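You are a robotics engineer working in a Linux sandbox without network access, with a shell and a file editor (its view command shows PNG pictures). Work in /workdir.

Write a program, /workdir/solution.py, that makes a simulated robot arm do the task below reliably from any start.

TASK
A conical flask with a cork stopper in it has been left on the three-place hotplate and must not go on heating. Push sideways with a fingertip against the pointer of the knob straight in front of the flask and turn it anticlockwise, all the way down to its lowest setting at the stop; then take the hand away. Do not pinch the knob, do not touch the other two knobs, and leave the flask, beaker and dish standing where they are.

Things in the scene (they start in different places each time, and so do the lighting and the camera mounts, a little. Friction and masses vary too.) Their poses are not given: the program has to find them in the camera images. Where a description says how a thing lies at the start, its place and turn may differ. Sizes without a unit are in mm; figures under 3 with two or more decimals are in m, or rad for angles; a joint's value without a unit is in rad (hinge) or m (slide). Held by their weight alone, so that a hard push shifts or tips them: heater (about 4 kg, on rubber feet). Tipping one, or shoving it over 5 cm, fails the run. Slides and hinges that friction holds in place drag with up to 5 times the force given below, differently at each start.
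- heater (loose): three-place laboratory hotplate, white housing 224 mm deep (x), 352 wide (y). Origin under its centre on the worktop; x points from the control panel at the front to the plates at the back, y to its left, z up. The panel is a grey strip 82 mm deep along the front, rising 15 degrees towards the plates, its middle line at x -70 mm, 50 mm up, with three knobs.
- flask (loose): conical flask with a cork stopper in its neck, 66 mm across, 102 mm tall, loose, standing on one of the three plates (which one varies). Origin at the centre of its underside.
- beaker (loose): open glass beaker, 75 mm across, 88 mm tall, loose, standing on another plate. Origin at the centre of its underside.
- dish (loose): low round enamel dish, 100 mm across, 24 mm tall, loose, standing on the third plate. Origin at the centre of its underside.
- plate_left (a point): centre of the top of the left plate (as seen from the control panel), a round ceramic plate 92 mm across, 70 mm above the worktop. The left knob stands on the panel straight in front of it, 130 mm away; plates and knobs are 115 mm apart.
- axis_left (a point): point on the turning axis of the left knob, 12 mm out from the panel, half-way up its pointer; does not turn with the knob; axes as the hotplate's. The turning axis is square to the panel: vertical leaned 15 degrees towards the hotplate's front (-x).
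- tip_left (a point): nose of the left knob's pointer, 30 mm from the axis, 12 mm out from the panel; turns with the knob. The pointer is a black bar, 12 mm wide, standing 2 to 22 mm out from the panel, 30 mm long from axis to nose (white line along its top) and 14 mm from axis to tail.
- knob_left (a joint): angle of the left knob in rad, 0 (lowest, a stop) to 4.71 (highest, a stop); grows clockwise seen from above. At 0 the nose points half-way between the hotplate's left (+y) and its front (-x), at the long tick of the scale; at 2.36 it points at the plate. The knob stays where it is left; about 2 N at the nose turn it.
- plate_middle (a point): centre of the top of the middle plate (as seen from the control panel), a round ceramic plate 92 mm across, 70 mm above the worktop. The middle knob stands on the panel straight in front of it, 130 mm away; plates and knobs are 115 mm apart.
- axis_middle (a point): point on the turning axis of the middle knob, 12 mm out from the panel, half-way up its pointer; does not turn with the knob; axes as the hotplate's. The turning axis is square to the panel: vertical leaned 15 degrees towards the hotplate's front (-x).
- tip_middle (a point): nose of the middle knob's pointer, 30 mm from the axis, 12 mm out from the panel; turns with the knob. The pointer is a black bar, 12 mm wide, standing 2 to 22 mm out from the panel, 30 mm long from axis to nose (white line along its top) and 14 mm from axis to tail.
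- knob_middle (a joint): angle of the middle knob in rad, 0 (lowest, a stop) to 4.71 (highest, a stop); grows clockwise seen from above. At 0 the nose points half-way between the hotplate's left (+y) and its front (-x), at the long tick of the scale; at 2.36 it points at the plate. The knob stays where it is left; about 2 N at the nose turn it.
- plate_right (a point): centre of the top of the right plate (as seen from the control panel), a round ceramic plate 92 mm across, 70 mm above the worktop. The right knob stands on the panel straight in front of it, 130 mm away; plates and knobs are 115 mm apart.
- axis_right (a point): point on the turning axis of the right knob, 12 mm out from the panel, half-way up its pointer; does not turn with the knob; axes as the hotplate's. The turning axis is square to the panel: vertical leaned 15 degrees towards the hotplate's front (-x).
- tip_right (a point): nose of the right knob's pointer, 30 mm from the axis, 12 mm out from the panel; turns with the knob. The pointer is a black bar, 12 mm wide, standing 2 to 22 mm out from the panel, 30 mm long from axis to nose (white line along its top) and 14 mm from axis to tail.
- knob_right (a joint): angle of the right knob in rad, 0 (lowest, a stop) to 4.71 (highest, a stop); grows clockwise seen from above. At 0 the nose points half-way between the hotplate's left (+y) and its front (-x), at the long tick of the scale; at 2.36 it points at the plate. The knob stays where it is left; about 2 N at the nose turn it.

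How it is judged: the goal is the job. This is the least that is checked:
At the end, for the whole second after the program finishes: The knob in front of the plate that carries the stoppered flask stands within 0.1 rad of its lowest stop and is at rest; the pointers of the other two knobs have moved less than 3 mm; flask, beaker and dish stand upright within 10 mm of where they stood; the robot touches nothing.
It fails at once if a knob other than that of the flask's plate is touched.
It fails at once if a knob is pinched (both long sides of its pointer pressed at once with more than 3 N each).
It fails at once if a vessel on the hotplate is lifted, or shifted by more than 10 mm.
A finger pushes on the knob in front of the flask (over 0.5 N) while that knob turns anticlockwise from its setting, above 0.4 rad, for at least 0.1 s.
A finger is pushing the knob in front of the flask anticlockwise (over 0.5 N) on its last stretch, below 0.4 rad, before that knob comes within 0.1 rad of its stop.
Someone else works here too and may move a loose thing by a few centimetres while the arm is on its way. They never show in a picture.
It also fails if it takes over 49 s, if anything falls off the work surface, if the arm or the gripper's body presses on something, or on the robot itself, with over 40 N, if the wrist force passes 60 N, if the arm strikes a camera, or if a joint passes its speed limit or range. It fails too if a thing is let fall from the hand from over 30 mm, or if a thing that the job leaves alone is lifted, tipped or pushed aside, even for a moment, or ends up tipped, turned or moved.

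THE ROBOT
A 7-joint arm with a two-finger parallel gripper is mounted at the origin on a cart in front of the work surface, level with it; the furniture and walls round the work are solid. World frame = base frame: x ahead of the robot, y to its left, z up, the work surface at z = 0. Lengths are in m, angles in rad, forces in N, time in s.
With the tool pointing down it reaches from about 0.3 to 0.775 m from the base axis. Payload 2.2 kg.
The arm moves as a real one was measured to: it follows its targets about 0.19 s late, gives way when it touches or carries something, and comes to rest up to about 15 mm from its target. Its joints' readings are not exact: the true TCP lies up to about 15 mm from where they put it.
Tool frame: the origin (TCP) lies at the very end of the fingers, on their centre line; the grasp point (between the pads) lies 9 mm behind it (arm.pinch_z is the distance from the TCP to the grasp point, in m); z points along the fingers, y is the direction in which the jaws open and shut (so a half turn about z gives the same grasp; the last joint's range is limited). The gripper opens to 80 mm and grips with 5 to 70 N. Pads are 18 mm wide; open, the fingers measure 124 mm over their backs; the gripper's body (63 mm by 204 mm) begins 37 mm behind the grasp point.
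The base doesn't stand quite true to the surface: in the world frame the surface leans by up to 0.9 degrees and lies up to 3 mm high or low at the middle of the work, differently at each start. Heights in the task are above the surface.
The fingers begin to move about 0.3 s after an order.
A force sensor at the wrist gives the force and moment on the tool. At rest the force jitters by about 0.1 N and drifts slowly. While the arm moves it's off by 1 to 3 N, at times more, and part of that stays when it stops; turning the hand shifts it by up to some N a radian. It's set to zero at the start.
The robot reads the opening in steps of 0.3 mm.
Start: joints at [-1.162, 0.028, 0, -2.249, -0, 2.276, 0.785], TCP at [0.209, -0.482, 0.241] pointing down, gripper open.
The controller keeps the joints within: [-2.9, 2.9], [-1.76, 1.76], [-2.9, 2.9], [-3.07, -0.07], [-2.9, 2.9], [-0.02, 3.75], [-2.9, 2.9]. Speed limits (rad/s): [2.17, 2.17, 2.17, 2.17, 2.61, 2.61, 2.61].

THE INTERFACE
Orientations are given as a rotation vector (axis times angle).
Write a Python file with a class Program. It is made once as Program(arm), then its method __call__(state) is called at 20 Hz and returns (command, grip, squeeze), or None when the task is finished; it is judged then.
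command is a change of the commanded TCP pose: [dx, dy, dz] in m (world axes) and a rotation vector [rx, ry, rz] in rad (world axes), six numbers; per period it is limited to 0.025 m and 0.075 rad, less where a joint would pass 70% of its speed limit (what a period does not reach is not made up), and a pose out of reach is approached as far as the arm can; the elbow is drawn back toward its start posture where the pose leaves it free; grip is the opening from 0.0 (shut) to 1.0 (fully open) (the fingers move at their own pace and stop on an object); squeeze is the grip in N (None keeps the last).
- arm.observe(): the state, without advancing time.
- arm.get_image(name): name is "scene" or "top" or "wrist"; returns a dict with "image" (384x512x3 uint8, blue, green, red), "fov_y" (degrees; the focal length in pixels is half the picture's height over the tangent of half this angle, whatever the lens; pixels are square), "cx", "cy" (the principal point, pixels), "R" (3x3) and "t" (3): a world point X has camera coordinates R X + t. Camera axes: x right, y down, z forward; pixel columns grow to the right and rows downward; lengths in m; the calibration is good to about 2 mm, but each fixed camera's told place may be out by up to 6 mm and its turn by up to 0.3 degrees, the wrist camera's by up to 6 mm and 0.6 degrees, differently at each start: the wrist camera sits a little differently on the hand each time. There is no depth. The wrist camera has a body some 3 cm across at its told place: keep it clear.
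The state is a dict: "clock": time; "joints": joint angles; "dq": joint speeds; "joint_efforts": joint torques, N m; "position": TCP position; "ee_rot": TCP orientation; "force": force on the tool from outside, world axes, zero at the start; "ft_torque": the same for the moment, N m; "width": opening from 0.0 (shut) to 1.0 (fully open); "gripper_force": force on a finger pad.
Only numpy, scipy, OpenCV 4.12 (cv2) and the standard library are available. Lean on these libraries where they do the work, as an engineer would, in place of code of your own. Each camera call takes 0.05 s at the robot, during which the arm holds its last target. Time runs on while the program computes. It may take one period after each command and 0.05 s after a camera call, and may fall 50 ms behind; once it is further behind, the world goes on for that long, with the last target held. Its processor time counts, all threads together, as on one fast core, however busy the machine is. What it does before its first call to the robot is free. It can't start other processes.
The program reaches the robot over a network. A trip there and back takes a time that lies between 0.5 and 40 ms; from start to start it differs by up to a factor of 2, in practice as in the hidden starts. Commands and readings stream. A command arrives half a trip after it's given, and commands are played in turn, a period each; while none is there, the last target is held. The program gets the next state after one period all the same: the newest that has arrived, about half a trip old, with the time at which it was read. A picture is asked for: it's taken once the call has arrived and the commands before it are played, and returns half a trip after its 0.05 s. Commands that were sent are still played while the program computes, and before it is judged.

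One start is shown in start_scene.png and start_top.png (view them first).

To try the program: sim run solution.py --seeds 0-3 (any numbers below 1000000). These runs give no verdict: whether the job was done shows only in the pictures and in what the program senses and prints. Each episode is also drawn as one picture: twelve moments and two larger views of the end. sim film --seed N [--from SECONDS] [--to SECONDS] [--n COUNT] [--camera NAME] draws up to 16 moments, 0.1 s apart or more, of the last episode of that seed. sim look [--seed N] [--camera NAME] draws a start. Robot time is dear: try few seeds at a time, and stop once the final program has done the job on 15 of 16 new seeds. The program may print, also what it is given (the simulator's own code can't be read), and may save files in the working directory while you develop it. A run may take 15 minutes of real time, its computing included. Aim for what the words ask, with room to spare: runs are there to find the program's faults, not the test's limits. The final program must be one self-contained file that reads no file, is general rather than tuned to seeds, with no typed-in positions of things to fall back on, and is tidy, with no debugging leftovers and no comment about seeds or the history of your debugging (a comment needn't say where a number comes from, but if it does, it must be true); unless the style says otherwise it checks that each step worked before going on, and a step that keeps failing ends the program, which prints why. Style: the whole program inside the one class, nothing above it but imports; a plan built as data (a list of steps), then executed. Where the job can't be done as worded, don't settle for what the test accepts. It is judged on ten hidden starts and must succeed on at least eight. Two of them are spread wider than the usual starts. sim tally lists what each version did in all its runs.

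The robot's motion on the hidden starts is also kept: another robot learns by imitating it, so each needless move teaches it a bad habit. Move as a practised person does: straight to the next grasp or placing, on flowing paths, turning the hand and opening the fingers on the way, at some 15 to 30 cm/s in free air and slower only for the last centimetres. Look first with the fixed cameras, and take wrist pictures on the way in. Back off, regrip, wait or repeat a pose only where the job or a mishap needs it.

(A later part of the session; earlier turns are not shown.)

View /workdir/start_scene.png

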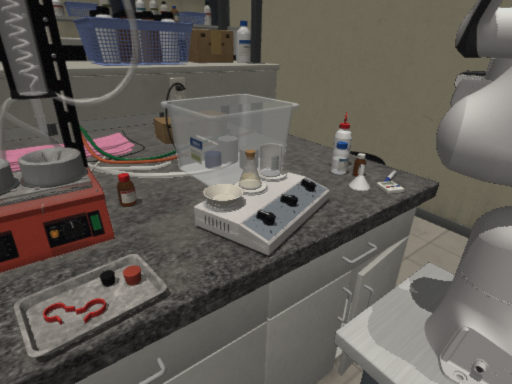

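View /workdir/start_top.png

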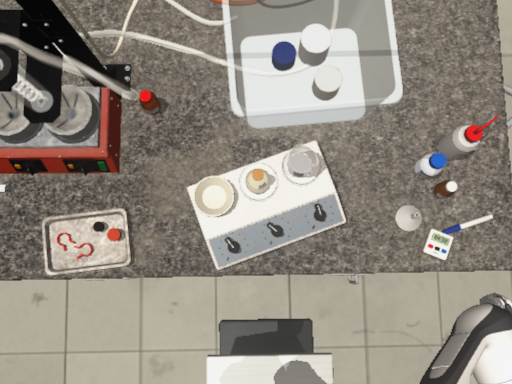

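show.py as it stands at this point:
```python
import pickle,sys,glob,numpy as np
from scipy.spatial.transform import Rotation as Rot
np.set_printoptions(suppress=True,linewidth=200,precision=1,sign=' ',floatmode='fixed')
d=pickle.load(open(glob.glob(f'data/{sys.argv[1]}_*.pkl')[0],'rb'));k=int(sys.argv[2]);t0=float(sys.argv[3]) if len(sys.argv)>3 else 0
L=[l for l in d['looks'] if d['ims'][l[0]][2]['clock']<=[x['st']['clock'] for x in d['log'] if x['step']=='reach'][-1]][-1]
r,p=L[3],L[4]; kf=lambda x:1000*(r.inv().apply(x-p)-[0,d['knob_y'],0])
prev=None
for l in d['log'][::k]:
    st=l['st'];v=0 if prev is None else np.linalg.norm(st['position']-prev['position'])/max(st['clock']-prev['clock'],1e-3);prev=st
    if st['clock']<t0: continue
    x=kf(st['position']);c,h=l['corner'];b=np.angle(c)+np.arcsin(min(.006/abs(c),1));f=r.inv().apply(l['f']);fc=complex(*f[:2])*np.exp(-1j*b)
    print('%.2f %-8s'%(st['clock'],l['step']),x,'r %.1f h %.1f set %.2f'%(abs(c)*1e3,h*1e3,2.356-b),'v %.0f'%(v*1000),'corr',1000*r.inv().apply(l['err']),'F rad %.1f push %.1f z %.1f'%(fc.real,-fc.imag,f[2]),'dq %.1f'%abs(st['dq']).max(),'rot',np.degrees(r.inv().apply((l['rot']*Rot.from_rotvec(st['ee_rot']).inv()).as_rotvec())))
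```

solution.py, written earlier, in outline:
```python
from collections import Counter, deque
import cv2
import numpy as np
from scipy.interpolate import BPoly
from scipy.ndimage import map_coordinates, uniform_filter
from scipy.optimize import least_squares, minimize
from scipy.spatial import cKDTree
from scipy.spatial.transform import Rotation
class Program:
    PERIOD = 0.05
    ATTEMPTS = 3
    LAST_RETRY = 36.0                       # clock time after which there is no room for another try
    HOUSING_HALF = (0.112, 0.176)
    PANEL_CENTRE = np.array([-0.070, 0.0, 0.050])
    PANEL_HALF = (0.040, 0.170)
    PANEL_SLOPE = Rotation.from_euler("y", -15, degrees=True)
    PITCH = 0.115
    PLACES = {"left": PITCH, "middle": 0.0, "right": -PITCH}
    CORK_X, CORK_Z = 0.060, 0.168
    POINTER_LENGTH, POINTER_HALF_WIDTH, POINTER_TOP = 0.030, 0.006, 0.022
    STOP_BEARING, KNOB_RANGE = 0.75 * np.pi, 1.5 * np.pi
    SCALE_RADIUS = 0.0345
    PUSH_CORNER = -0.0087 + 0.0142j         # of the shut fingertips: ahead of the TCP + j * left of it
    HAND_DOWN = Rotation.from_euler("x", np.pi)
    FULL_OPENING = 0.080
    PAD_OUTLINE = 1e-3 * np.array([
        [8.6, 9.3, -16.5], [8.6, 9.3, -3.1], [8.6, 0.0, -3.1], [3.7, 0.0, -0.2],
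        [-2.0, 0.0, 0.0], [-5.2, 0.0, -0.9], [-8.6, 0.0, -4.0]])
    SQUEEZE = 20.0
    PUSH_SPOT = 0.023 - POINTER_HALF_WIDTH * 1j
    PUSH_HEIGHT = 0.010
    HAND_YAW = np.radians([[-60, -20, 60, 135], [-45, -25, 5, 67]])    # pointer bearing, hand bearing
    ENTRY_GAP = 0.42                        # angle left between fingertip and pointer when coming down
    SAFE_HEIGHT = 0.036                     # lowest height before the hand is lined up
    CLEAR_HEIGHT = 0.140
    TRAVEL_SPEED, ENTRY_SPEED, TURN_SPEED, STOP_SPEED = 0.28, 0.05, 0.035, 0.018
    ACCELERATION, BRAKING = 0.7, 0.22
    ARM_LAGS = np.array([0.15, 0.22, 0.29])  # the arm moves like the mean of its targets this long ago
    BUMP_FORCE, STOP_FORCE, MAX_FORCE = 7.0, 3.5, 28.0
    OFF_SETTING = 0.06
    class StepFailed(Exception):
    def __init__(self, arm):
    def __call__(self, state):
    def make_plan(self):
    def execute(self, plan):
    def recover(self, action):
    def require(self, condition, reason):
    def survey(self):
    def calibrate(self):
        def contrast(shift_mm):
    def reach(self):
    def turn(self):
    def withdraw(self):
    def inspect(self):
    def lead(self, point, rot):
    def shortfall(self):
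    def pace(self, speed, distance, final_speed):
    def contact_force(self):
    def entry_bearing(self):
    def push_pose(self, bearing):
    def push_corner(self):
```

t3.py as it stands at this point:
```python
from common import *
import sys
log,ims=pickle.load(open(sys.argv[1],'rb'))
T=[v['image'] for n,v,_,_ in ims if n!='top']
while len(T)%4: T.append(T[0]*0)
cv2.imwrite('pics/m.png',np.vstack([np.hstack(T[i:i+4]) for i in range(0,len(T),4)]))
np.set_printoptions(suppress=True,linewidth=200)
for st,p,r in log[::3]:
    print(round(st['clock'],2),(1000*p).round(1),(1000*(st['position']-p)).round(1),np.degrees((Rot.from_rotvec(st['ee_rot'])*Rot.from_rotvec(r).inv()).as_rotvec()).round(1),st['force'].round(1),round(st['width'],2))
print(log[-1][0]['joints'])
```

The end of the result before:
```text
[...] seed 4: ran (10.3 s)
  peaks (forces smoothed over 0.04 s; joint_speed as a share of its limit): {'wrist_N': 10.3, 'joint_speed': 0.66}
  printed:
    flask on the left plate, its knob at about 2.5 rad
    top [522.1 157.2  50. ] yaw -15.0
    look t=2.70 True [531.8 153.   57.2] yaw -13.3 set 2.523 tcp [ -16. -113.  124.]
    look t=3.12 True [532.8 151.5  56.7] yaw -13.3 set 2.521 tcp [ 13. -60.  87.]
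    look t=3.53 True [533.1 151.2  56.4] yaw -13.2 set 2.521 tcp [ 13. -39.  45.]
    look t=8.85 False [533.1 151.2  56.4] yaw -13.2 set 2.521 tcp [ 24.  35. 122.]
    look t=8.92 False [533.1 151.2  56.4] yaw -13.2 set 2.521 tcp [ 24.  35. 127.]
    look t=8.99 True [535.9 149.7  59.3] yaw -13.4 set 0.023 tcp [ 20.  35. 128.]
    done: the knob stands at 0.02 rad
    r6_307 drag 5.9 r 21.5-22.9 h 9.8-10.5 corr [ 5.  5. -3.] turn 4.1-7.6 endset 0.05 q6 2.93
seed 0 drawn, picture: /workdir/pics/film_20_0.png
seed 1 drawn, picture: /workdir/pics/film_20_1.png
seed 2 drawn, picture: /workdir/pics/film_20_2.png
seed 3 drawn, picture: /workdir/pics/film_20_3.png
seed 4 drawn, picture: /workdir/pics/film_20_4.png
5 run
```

```bash
cd /workdir; python3 show.py r2 1 2.0 | head -75; cat > viewlooks.py <<'E'
import pickle,sys,glob,numpy as np,cv2,time
from solution import Program
from scipy.spatial import cKDTree
T=[]
for name in sys.argv[1:]:
  d=pickle.load(open(glob.glob(f'data/{name}_*.pkl')[0],'rb'))
  for i,ok,prior,r,pos,setting in d['looks']:
    _,v,st=d['ims'][i];v['grey']=cv2.cvtColor(v['image'],cv2.COLOR_BGR2GRAY).astype(np.float32)
    p=Program(None);p.panel_rot,p.panel_pos=prior;p.knob_y=d['knob_y'];p.finger_row=d['row']
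    m=p.find_marks(v);po=p.locate_panel(v);im=v['image'].copy();n=-1;s=None
    for q in m: cv2.circle(im,tuple(np.round(q).astype(int)),5,(0,255,0))
    if po:
        p.panel_rot,p.panel_pos=po;px=p.project(v,po[0].apply(p.ticks)+po[1]);n=(cKDTree(m).query(px)[0]<1.2).sum();s=p.read_line(v)
        for q in px: cv2.circle(im,tuple(np.round(q).astype(int)),1,(0,0,255),-1)
    cv2.putText(im,f'{name} {n} {s if s is None else round(s,2)}',(5,375),0,.7,(0,255,255),2);T.append(im)
while len(T)%4:T.append(T[0]*0)
cv2.imwrite('pics/m.png',np.vstack([np.hstack(T[i:i+4]) for i in range(0,len(T),4)]))
E
python3 viewlooks.py r6 r2 r4
```

View /workdir/pics/m.png

```text
2.02 reach    [ 10.5 -22.9  91.9] r 9.2 h 91.8 set 2.43 v 157 corr [ 2.7 -3.8 -6.7] F rad -0.2 push -1.0 z -0.3 dq 0.4 rot [ 0.4 -1.0  0.9]
2.07 reach    [ 11.8 -21.4  85.6] r 9.3 h 85.6 set 2.24 v 131 corr [ 3.5 -4.3 -6.4] F rad -0.8 push -0.1 z 0.1 dq 0.4 rot [ 0.3 -1.0  0.6]
2.12 reach    [ 13.6 -20.8  80.1] r 10.6 h 80.1 set 2.19 v 117 corr [ 4.1 -4.4 -6.2] F rad -0.6 push 0.2 z 0.3 dq 0.4 rot [ 0.2 -1.0  0.4]
2.17 reach    [ 15.9 -20.6  74.8] r 12.6 h 74.9 set 2.20 v 115 corr [ 4.5 -4.3 -5.9] F rad -0.2 push -0.1 z 0.1 dq 0.4 rot [ 0.2 -0.9  0.2]
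2.22 reach    [ 18.4 -20.4  69.6] r 14.9 h 69.6 set 2.22 v 116 corr [ 4.6 -4.1 -5.7] F rad 0.2 push 0.1 z 0.0 dq 0.4 rot [ 0.1 -0.8  0.1]
2.34 reach    [ 23.7 -19.9  56.7] r 18.7 h 56.8 set 2.26 v 111 corr [ 4.9 -3.6 -6.2] F rad 0.3 push 0.0 z -0.3 dq 0.3 rot [-0.1 -0.7 -0.2]
2.39 reach    [ 25.1 -19.7  51.9] r 20.0 h 52.0 set 2.25 v 100 corr [ 4.9 -3.2 -6.4] F rad 0.0 push 0.1 z 0.4 dq 0.3 rot [-0.2 -0.7 -0.3]
2.44 reach    [ 25.9 -19.4  47.7] r 20.8 h 47.8 set 2.24 v 87 corr [ 4.9 -2.9 -6.2] F rad 0.1 push 0.4 z -0.3 dq 0.2 rot [-0.2 -0.7 -0.3]
2.49 reach    [ 26.5 -19.3  44.2] r 21.4 h 44.3 set 2.24 v 71 corr [ 4.9 -2.6 -5.7] F rad -0.4 push 0.2 z -0.4 dq 0.2 rot [-0.3 -0.7 -0.3]
2.54 reach    [ 27.1 -19.2  41.3] r 21.9 h 41.4 set 2.24 v 60 corr [ 4.8 -2.3 -5.2] F rad -0.0 push -0.0 z 0.1 dq 0.2 rot [-0.3 -0.7 -0.3]
2.59 reach    [ 27.6 -19.1  38.7] r 22.4 h 38.8 set 2.23 v 54 corr [ 4.8 -2.0 -4.6] F rad 0.1 push -0.0 z -0.4 dq 0.2 rot [-0.3 -0.7 -0.4]
2.64 reach    [ 28.1 -18.8  36.3] r 22.9 h 36.4 set 2.23 v 49 corr [ 4.7 -1.8 -4.2] F rad 0.3 push -0.2 z -0.1 dq 0.1 rot [-0.3 -0.7 -0.4]
2.77 reach    [ 29.1 -17.8  30.7] r 23.6 h 30.9 set 2.19 v 43 corr [ 4.6 -1.5 -4.2] F rad 0.3 push 0.1 z 0.3 dq 0.1 rot [-0.3 -1.1 -0.5]
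2.83 reach    [ 29.2 -17.5  28.8] r 23.7 h 29.0 set 2.18 v 39 corr [ 4.5 -1.4 -4.3] F rad 0.1 push -0.1 z 0.3 dq 0.1 rot [-0.3 -1.0 -0.5]
2.88 reach    [ 29.3 -17.2  27.1] r 23.7 h 27.3 set 2.16 v 34 corr [ 4.4 -1.3 -4.3] F rad 0.0 push 0.4 z 0.1 dq 0.1 rot [-0.4 -1.0 -0.5]
2.92 reach    [ 29.5 -17.0  25.7] r 23.9 h 25.9 set 2.16 v 28 corr [ 4.3 -1.2 -4.2] F rad -0.2 push 0.4 z 0.1 dq 0.1 rot [-0.3 -1.0 -0.5]
2.98 reach    [ 29.9 -16.7  24.4] r 24.3 h 24.5 set 2.15 v 29 corr [ 4.0 -1.2 -4.2] F rad -0.1 push 0.3 z 0.2 dq 0.1 rot [-0.2 -0.9 -0.5]
3.02 reach    [ 30.3 -16.0  22.8] r 24.6 h 22.9 set 2.13 v 35 corr [ 3.7 -1.4 -4.1] F rad -0.0 push 0.3 z 0.6 dq 0.1 rot [-0.2 -0.8 -0.6]
3.08 reach    [ 30.5 -15.4  21.0] r 24.9 h 21.1 set 2.10 v 39 corr [ 3.4 -1.8 -4.1] F rad -0.5 push 0.2 z 0.8 dq 0.1 rot [-0.2 -0.8 -0.7]
3.12 turn     [ 30.6 -14.8  19.0] r 25.0 h 19.1 set 2.08 v 42 corr [ 3.4 -1.8 -4.1] F rad -0.2 push -0.4 z 0.4 dq 0.1 rot [-0.1 -0.8  0.5]
3.17 turn     [ 30.6 -14.4  16.8] r 25.0 h 16.9 set 2.06 v 45 corr [ 3.4 -1.8 -4.1] F rad 0.1 push -0.6 z 0.4 dq 0.1 rot [-0.1 -0.7  2.0]
3.23 turn     [ 30.5 -14.1  14.5] r 24.9 h 14.6 set 2.05 v 45 corr [ 3.4 -1.8 -4.1] F rad 0.1 push 0.3 z 0.4 dq 0.1 rot [-0.1 -0.7  3.6]
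3.27 turn     [ 30.3 -13.8  12.5] r 24.7 h 12.6 set 2.04 v 41 corr [ 3.4 -1.8 -4.1] F rad -0.2 push -0.1 z -0.1 dq 0.1 rot [-0.1 -0.7  5.2]
3.33 turn     [ 30.3 -13.3  10.9] r 24.7 h 11.0 set 2.02 v 35 corr [ 3.4 -1.8 -4.1] F rad -0.3 push 0.3 z 0.1 dq 0.1 rot [-0.2 -0.7  6.6]
3.38 turn     [ 30.6 -12.3   9.6] r 24.9 h 9.8 set 1.98 v 31 corr [ 3.4 -1.8 -4.1] F rad -0.4 push 0.3 z 0.0 dq 0.2 rot [-0.2 -0.7  7.5]
3.42 turn     [ 31.2 -11.1   8.8] r 25.5 h 9.0 set 1.94 v 32 corr [ 3.3 -1.8 -4.0] F rad -0.6 push -0.3 z 0.2 dq 0.2 rot [-0.2 -0.7  8.1]
3.48 turn     [32.2 -9.7  8.3] r 26.3 h 8.5 set 1.91 v 35 corr [ 3.1 -1.8 -3.9] F rad 0.2 push -0.2 z 0.2 dq 0.2 rot [-0.3 -0.7  8.5]
3.52 turn     [33.3 -8.3  8.0] r 27.4 h 8.2 set 1.88 v 37 corr [ 2.8 -1.9 -3.8] F rad -0.1 push -0.1 z 0.1 dq 0.3 rot [-0.3 -0.6  8.8]
3.58 turn     [34.6 -6.9  7.9] r 28.5 h 8.1 set 1.86 v 37 corr [ 2.5 -2.0 -3.6] F rad -0.2 push -0.4 z 0.6 dq 0.3 rot [-0.3 -0.5  8.7]
3.62 turn     [35.5 -5.5  7.8] r 29.4 h 8.0 set 1.83 v 33 corr [ 2.0 -2.2 -3.5] F rad -0.1 push 0.3 z 0.0 dq 0.3 rot [-0.4 -0.5  7.9]
3.67 turn     [36.0 -4.1  7.7] r 29.9 h 7.9 set 1.80 v 30 corr [ 1.6 -2.3 -3.3] F rad -0.1 push 0.1 z 0.3 dq 0.3 rot [-0.4 -0.5  7.2]
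3.73 turn     [35.9 -2.7  7.6] r 30.0 h 7.7 set 1.75 v 28 corr [ 1.1 -2.5 -3.1] F rad 0.6 push -0.1 z 0.6 dq 0.3 rot [-0.4 -0.4  6.8]
3.77 turn     [35.3 -1.4  7.3] r 29.6 h 7.5 set 1.70 v 30 corr [ 0.7 -2.7 -2.9] F rad 0.5 push 0.4 z 0.3 dq 0.3 rot [-0.4 -0.4  7.8]
3.83 turn     [35.1 -0.8  7.4] r 29.4 h 7.5 set 1.68 v 13 corr [ 0.3 -2.9 -2.7] F rad 1.3 push 2.6 z -0.4 dq 0.2 rot [-0.2 -0.3  7.6]
3.88 turn     [35.3 -0.5  7.6] r 29.4 h 7.7 set 1.68 v 8 corr [-0.1 -3.1 -2.5] F rad 1.3 push 2.8 z -1.1 dq 0.3 rot [-0.1 -0.1  6.8]
3.92 turn     [35.3 -0.0  7.8] r 29.2 h 7.8 set 1.66 v 10 corr [-0.5 -3.3 -2.3] F rad 2.3 push 3.2 z -0.6 dq 0.3 rot [-0.1  0.0  6.2]
3.98 turn     [ 35.2   0.6   8.0] r 29.0 h 7.9 set 1.64 v 12 corr [-0.9 -3.6 -2.2] F rad 2.1 push 3.7 z -0.3 dq 0.3 rot [-0.0  0.2  5.7]
4.03 turn     [ 35.0   1.2   8.1] r 28.8 h 8.0 set 1.62 v 14 corr [-1.2 -3.8 -2.0] F rad 2.5 push 4.0 z -0.4 dq 0.2 rot [ 0.0  0.3  5.6]
4.08 turn     [ 34.5   1.9   8.1] r 28.6 h 8.1 set 1.59 v 16 corr [-1.5 -4.0 -1.9] F rad 2.6 push 3.7 z 0.3 dq 0.2 rot [ 0.0  0.4  6.0]
4.12 turn     [ 34.1   2.7   8.2] r 28.3 h 8.1 set 1.56 v 18 corr [-1.8 -4.2 -1.7] F rad 3.2 push 4.2 z 0.4 dq 0.2 rot [ 0.0  0.5  6.6]
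4.17 turn     [ 33.6   3.5   8.2] r 28.2 h 8.1 set 1.52 v 20 corr [-2.1 -4.4 -1.6] F rad 3.8 push 4.4 z 0.4 dq 0.2 rot [ 0.0  0.6  7.4]
4.22 turn     [ 33.0   4.5   8.2] r 28.0 h 8.1 set 1.48 v 23 corr [-2.4 -4.6 -1.4] F rad 4.2 push 4.7 z 0.8 dq 0.2 rot [ 0.0  0.7  8.2]
4.28 turn     [ 32.4   5.6   8.2] r 27.9 h 8.0 set 1.44 v 25 corr [-2.6 -4.8 -1.2] F rad 4.3 push 5.1 z 1.0 dq 0.3 rot [-0.0  0.7  9.2]
4.33 turn     [ 31.7   6.7   8.1] r 27.7 h 8.0 set 1.39 v 26 corr [-2.9 -5.0 -1.1] F rad 4.1 push 4.9 z 1.0 dq 0.3 rot [-0.0  0.8 10.1]
4.38 turn     [ 30.9   7.8   8.1] r 27.6 h 7.9 set 1.34 v 28 corr [-3.1 -5.2 -0.9] F rad 4.2 push 5.3 z 1.7 dq 0.3 rot [-0.1  0.9 11.0]
4.42 turn     [ 30.0   9.0   8.1] r 27.3 h 7.9 set 1.28 v 29 corr [-3.3 -5.4 -0.7] F rad 5.0 push 5.1 z 1.8 dq 0.4 rot [-0.1  0.9 11.8]
4.47 turn     [ 29.1  10.1   8.0] r 27.0 h 7.8 set 1.23 v 30 corr [-3.4 -5.6 -0.6] F rad 5.4 push 5.3 z 2.2 dq 0.4 rot [-0.1  0.9 12.7]
4.53 turn     [ 28.0  11.3   8.0] r 26.8 h 7.8 set 1.16 v 32 corr [-3.6 -5.8 -0.4] F rad 5.3 push 5.6 z 2.1 dq 0.5 rot [-0.2  0.9 13.6]
4.58 turn     [ 26.8  12.5   7.9] r 26.5 h 7.7 set 1.10 v 34 corr [-3.7 -6.0 -0.2] F rad 5.8 push 5.7 z 2.2 dq 0.5 rot [-0.3  0.9 14.4]
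4.62 turn     [ 25.5  13.7   7.8] r 26.3 h 7.6 set 1.03 v 35 corr [-3.8 -6.2 -0.0] F rad 6.0 push 5.6 z 2.5 dq 0.5 rot [-0.3  0.9 15.3]
4.67 turn     [ 24.2  14.9   7.7] r 26.1 h 7.6 set 0.96 v 37 corr [-3.8 -6.4  0.2] F rad 6.2 push 6.1 z 2.6 dq 0.6 rot [-0.4  0.8 16.3]
4.72 turn     [ 22.7  16.1   7.6] r 25.9 h 7.5 set 0.88 v 38 corr [-3.9 -6.5  0.4] F rad 6.5 push 6.4 z 2.5 dq 0.6 rot [-0.5  0.7 17.2]
4.78 turn     [ 21.1  17.3   7.6] r 25.8 h 7.4 set 0.80 v 40 corr [-3.9 -6.7  0.6] F rad 6.3 push 6.1 z 2.8 dq 0.7 rot [-0.5  0.7 18.1]
4.83 turn     [ 19.3  18.5   7.5] r 25.7 h 7.4 set 0.71 v 42 corr [-4.0 -6.8  0.8] F rad 6.8 push 6.5 z 3.2 dq 0.7 rot [-0.6  0.6 18.8]
4.88 turn     [ 17.4  19.5   7.4] r 25.7 h 7.3 set 0.62 v 44 corr [-4.0 -7.0  1.0] F rad 7.3 push 7.1 z 3.1 dq 0.7 rot [-0.7  0.4 18.0]
4.92 turn     [ 15.3  20.5   7.3] r 25.6 h 7.3 set 0.53 v 46 corr [-4.0 -7.1  1.2] F rad 6.5 push 7.1 z 3.2 dq 0.8 rot [-0.7  0.3 17.0]
4.97 turn     [ 13.0  21.2   7.3] r 25.6 h 7.2 set 0.43 v 48 corr [-4.0 -7.3  1.5] F rad 6.7 push 6.8 z 4.1 dq 0.8 rot [-0.8  0.2 15.9]
5.03 turn     [ 10.5  21.7   7.2] r 25.7 h 7.2 set 0.32 v 51 corr [-3.9 -7.4  1.7] F rad 5.6 push 7.7 z 3.7 dq 0.8 rot [-0.8  0.0 15.3]
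5.08 turn     [  7.9  21.8   7.2] r 25.7 h 7.2 set 0.21 v 53 corr [-3.9 -7.4  1.7] F rad 4.4 push 7.6 z 4.0 dq 0.7 rot [-0.9 -0.2 16.0]
5.12 turn     [  5.3  21.4   7.1] r 25.7 h 7.2 set 0.09 v 53 corr [-3.9 -7.4  1.7] F rad 4.1 push 7.1 z 3.3 dq 0.7 rot [-0.9 -0.3 14.1]
5.17 turn     [  4.2  21.5   7.4] r 25.6 h 7.4 set 0.04 v 21 corr [-3.9 -7.4  1.7] F rad 2.1 push 11.2 z -2.6 dq 0.6 rot [-0.9 -0.2 11.4]
5.22 turn     [  4.3  22.4   7.6] r 25.6 h 7.7 set 0.05 v 19 corr [-3.9 -7.4  1.7] F rad 2.2 push 9.9 z -4.1 dq 0.7 rot [-0.9 -0.2  8.5]
5.28 turn     [  4.2  23.2   7.6] r 25.6 h 7.6 set 0.04 v 16 corr [-3.9 -7.4  1.7] F rad 2.8 push 11.0 z -3.1 dq 0.6 rot [-1.0 -0.2  5.8]
5.33 turn     [  4.1  23.7   7.5] r 25.6 h 7.5 set 0.04 v 11 corr [-3.9 -7.4  1.7] F rad 2.7 push 11.6 z -1.8 dq 0.4 rot [-1.0 -0.2  3.9]
5.38 withdraw [  4.1  24.1   7.5] r 25.6 h 7.5 set 0.04 v 7 corr [-3.9 -7.4  1.7] F rad 2.9 push 11.7 z -2.6 dq 0.3 rot [-1.1 -0.1  2.7]
5.42 withdraw [  4.0  24.3   7.6] r 25.6 h 7.6 set 0.04 v 5 corr [-3.9 -7.4  1.7] F rad 3.1 push 12.0 z -2.4 dq 0.2 rot [-1.1 -0.1  1.8]
5.47 withdraw [  4.0  24.4   7.6] r 25.6 h 7.5 set 0.04 v 3 corr [-3.9 -7.4  1.7] F rad 3.2 push 12.1 z -2.6 dq 0.2 rot [-1.1 -0.1  1.3]
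5.53 withdraw [  4.0  24.6   7.5] r 25.6 h 7.5 set 0.04 v 4 corr [-3.9 -7.4  1.7] F rad 2.8 push 11.1 z -2.2 dq 0.1 rot [-1.2 -0.1  0.9]
5.58 withdraw [  4.1  24.8   7.5] r 25.7 h 7.5 set 0.05 v 5 corr [-3.9 -7.4  1.7] F rad 2.6 push 8.7 z -1.6 dq 0.0 rot [-1.2 -0.1  0.7]
5.62 withdraw [  4.3  25.3   7.5] r 26.0 h 7.4 set 0.06 v 9 corr [-3.9 -7.4  1.7] F rad 1.2 push 4.5 z -0.7 dq 0.0 rot [-1.2 -0.1  0.6]
5.67 withdraw [  4.6  25.4   7.6] r 26.0 h 7.6 set 0.08 v 7 corr [-3.9 -7.4  1.7] F rad 1.7 push 2.6 z -1.6 dq 0.0 rot [-1.2 -0.1  0.5]
5.72 withdraw [  5.6  25.1   8.8] r 25.3 h 8.8 set 0.10 v 32 corr [-3.9 -7.4  1.7] F rad 0.3 push -0.3 z -0.7 dq 0.2 rot [-1.1  0.1  0.4]
5.78 withdraw [  8.0  24.3  12.5] r 23.5 h 12.3 set 0.16 v 89 corr [-3.9 -7.4  1.7] F rad -0.3 push -0.2 z -1.4 dq 0.6 rot [-1.0  0.5  0.5]
5.83 withdraw [ 11.1  23.5  18.5] r 21.9 h 18.2 set 0.26 v 137 corr [-3.9 -7.4  1.7] F rad 0.1 push 0.0 z -1.4 dq 0.9 rot [-1.0  1.0  0.6]
5.88 withdraw [ 14.2  22.7  26.7] r 20.5 h 26.2 set 0.37 v 175 corr [-3.9 -7.4  1.7] F rad 1.1 push -0.2 z -0.9 dq 1.2 rot [-1.2  1.4  0.7]
```

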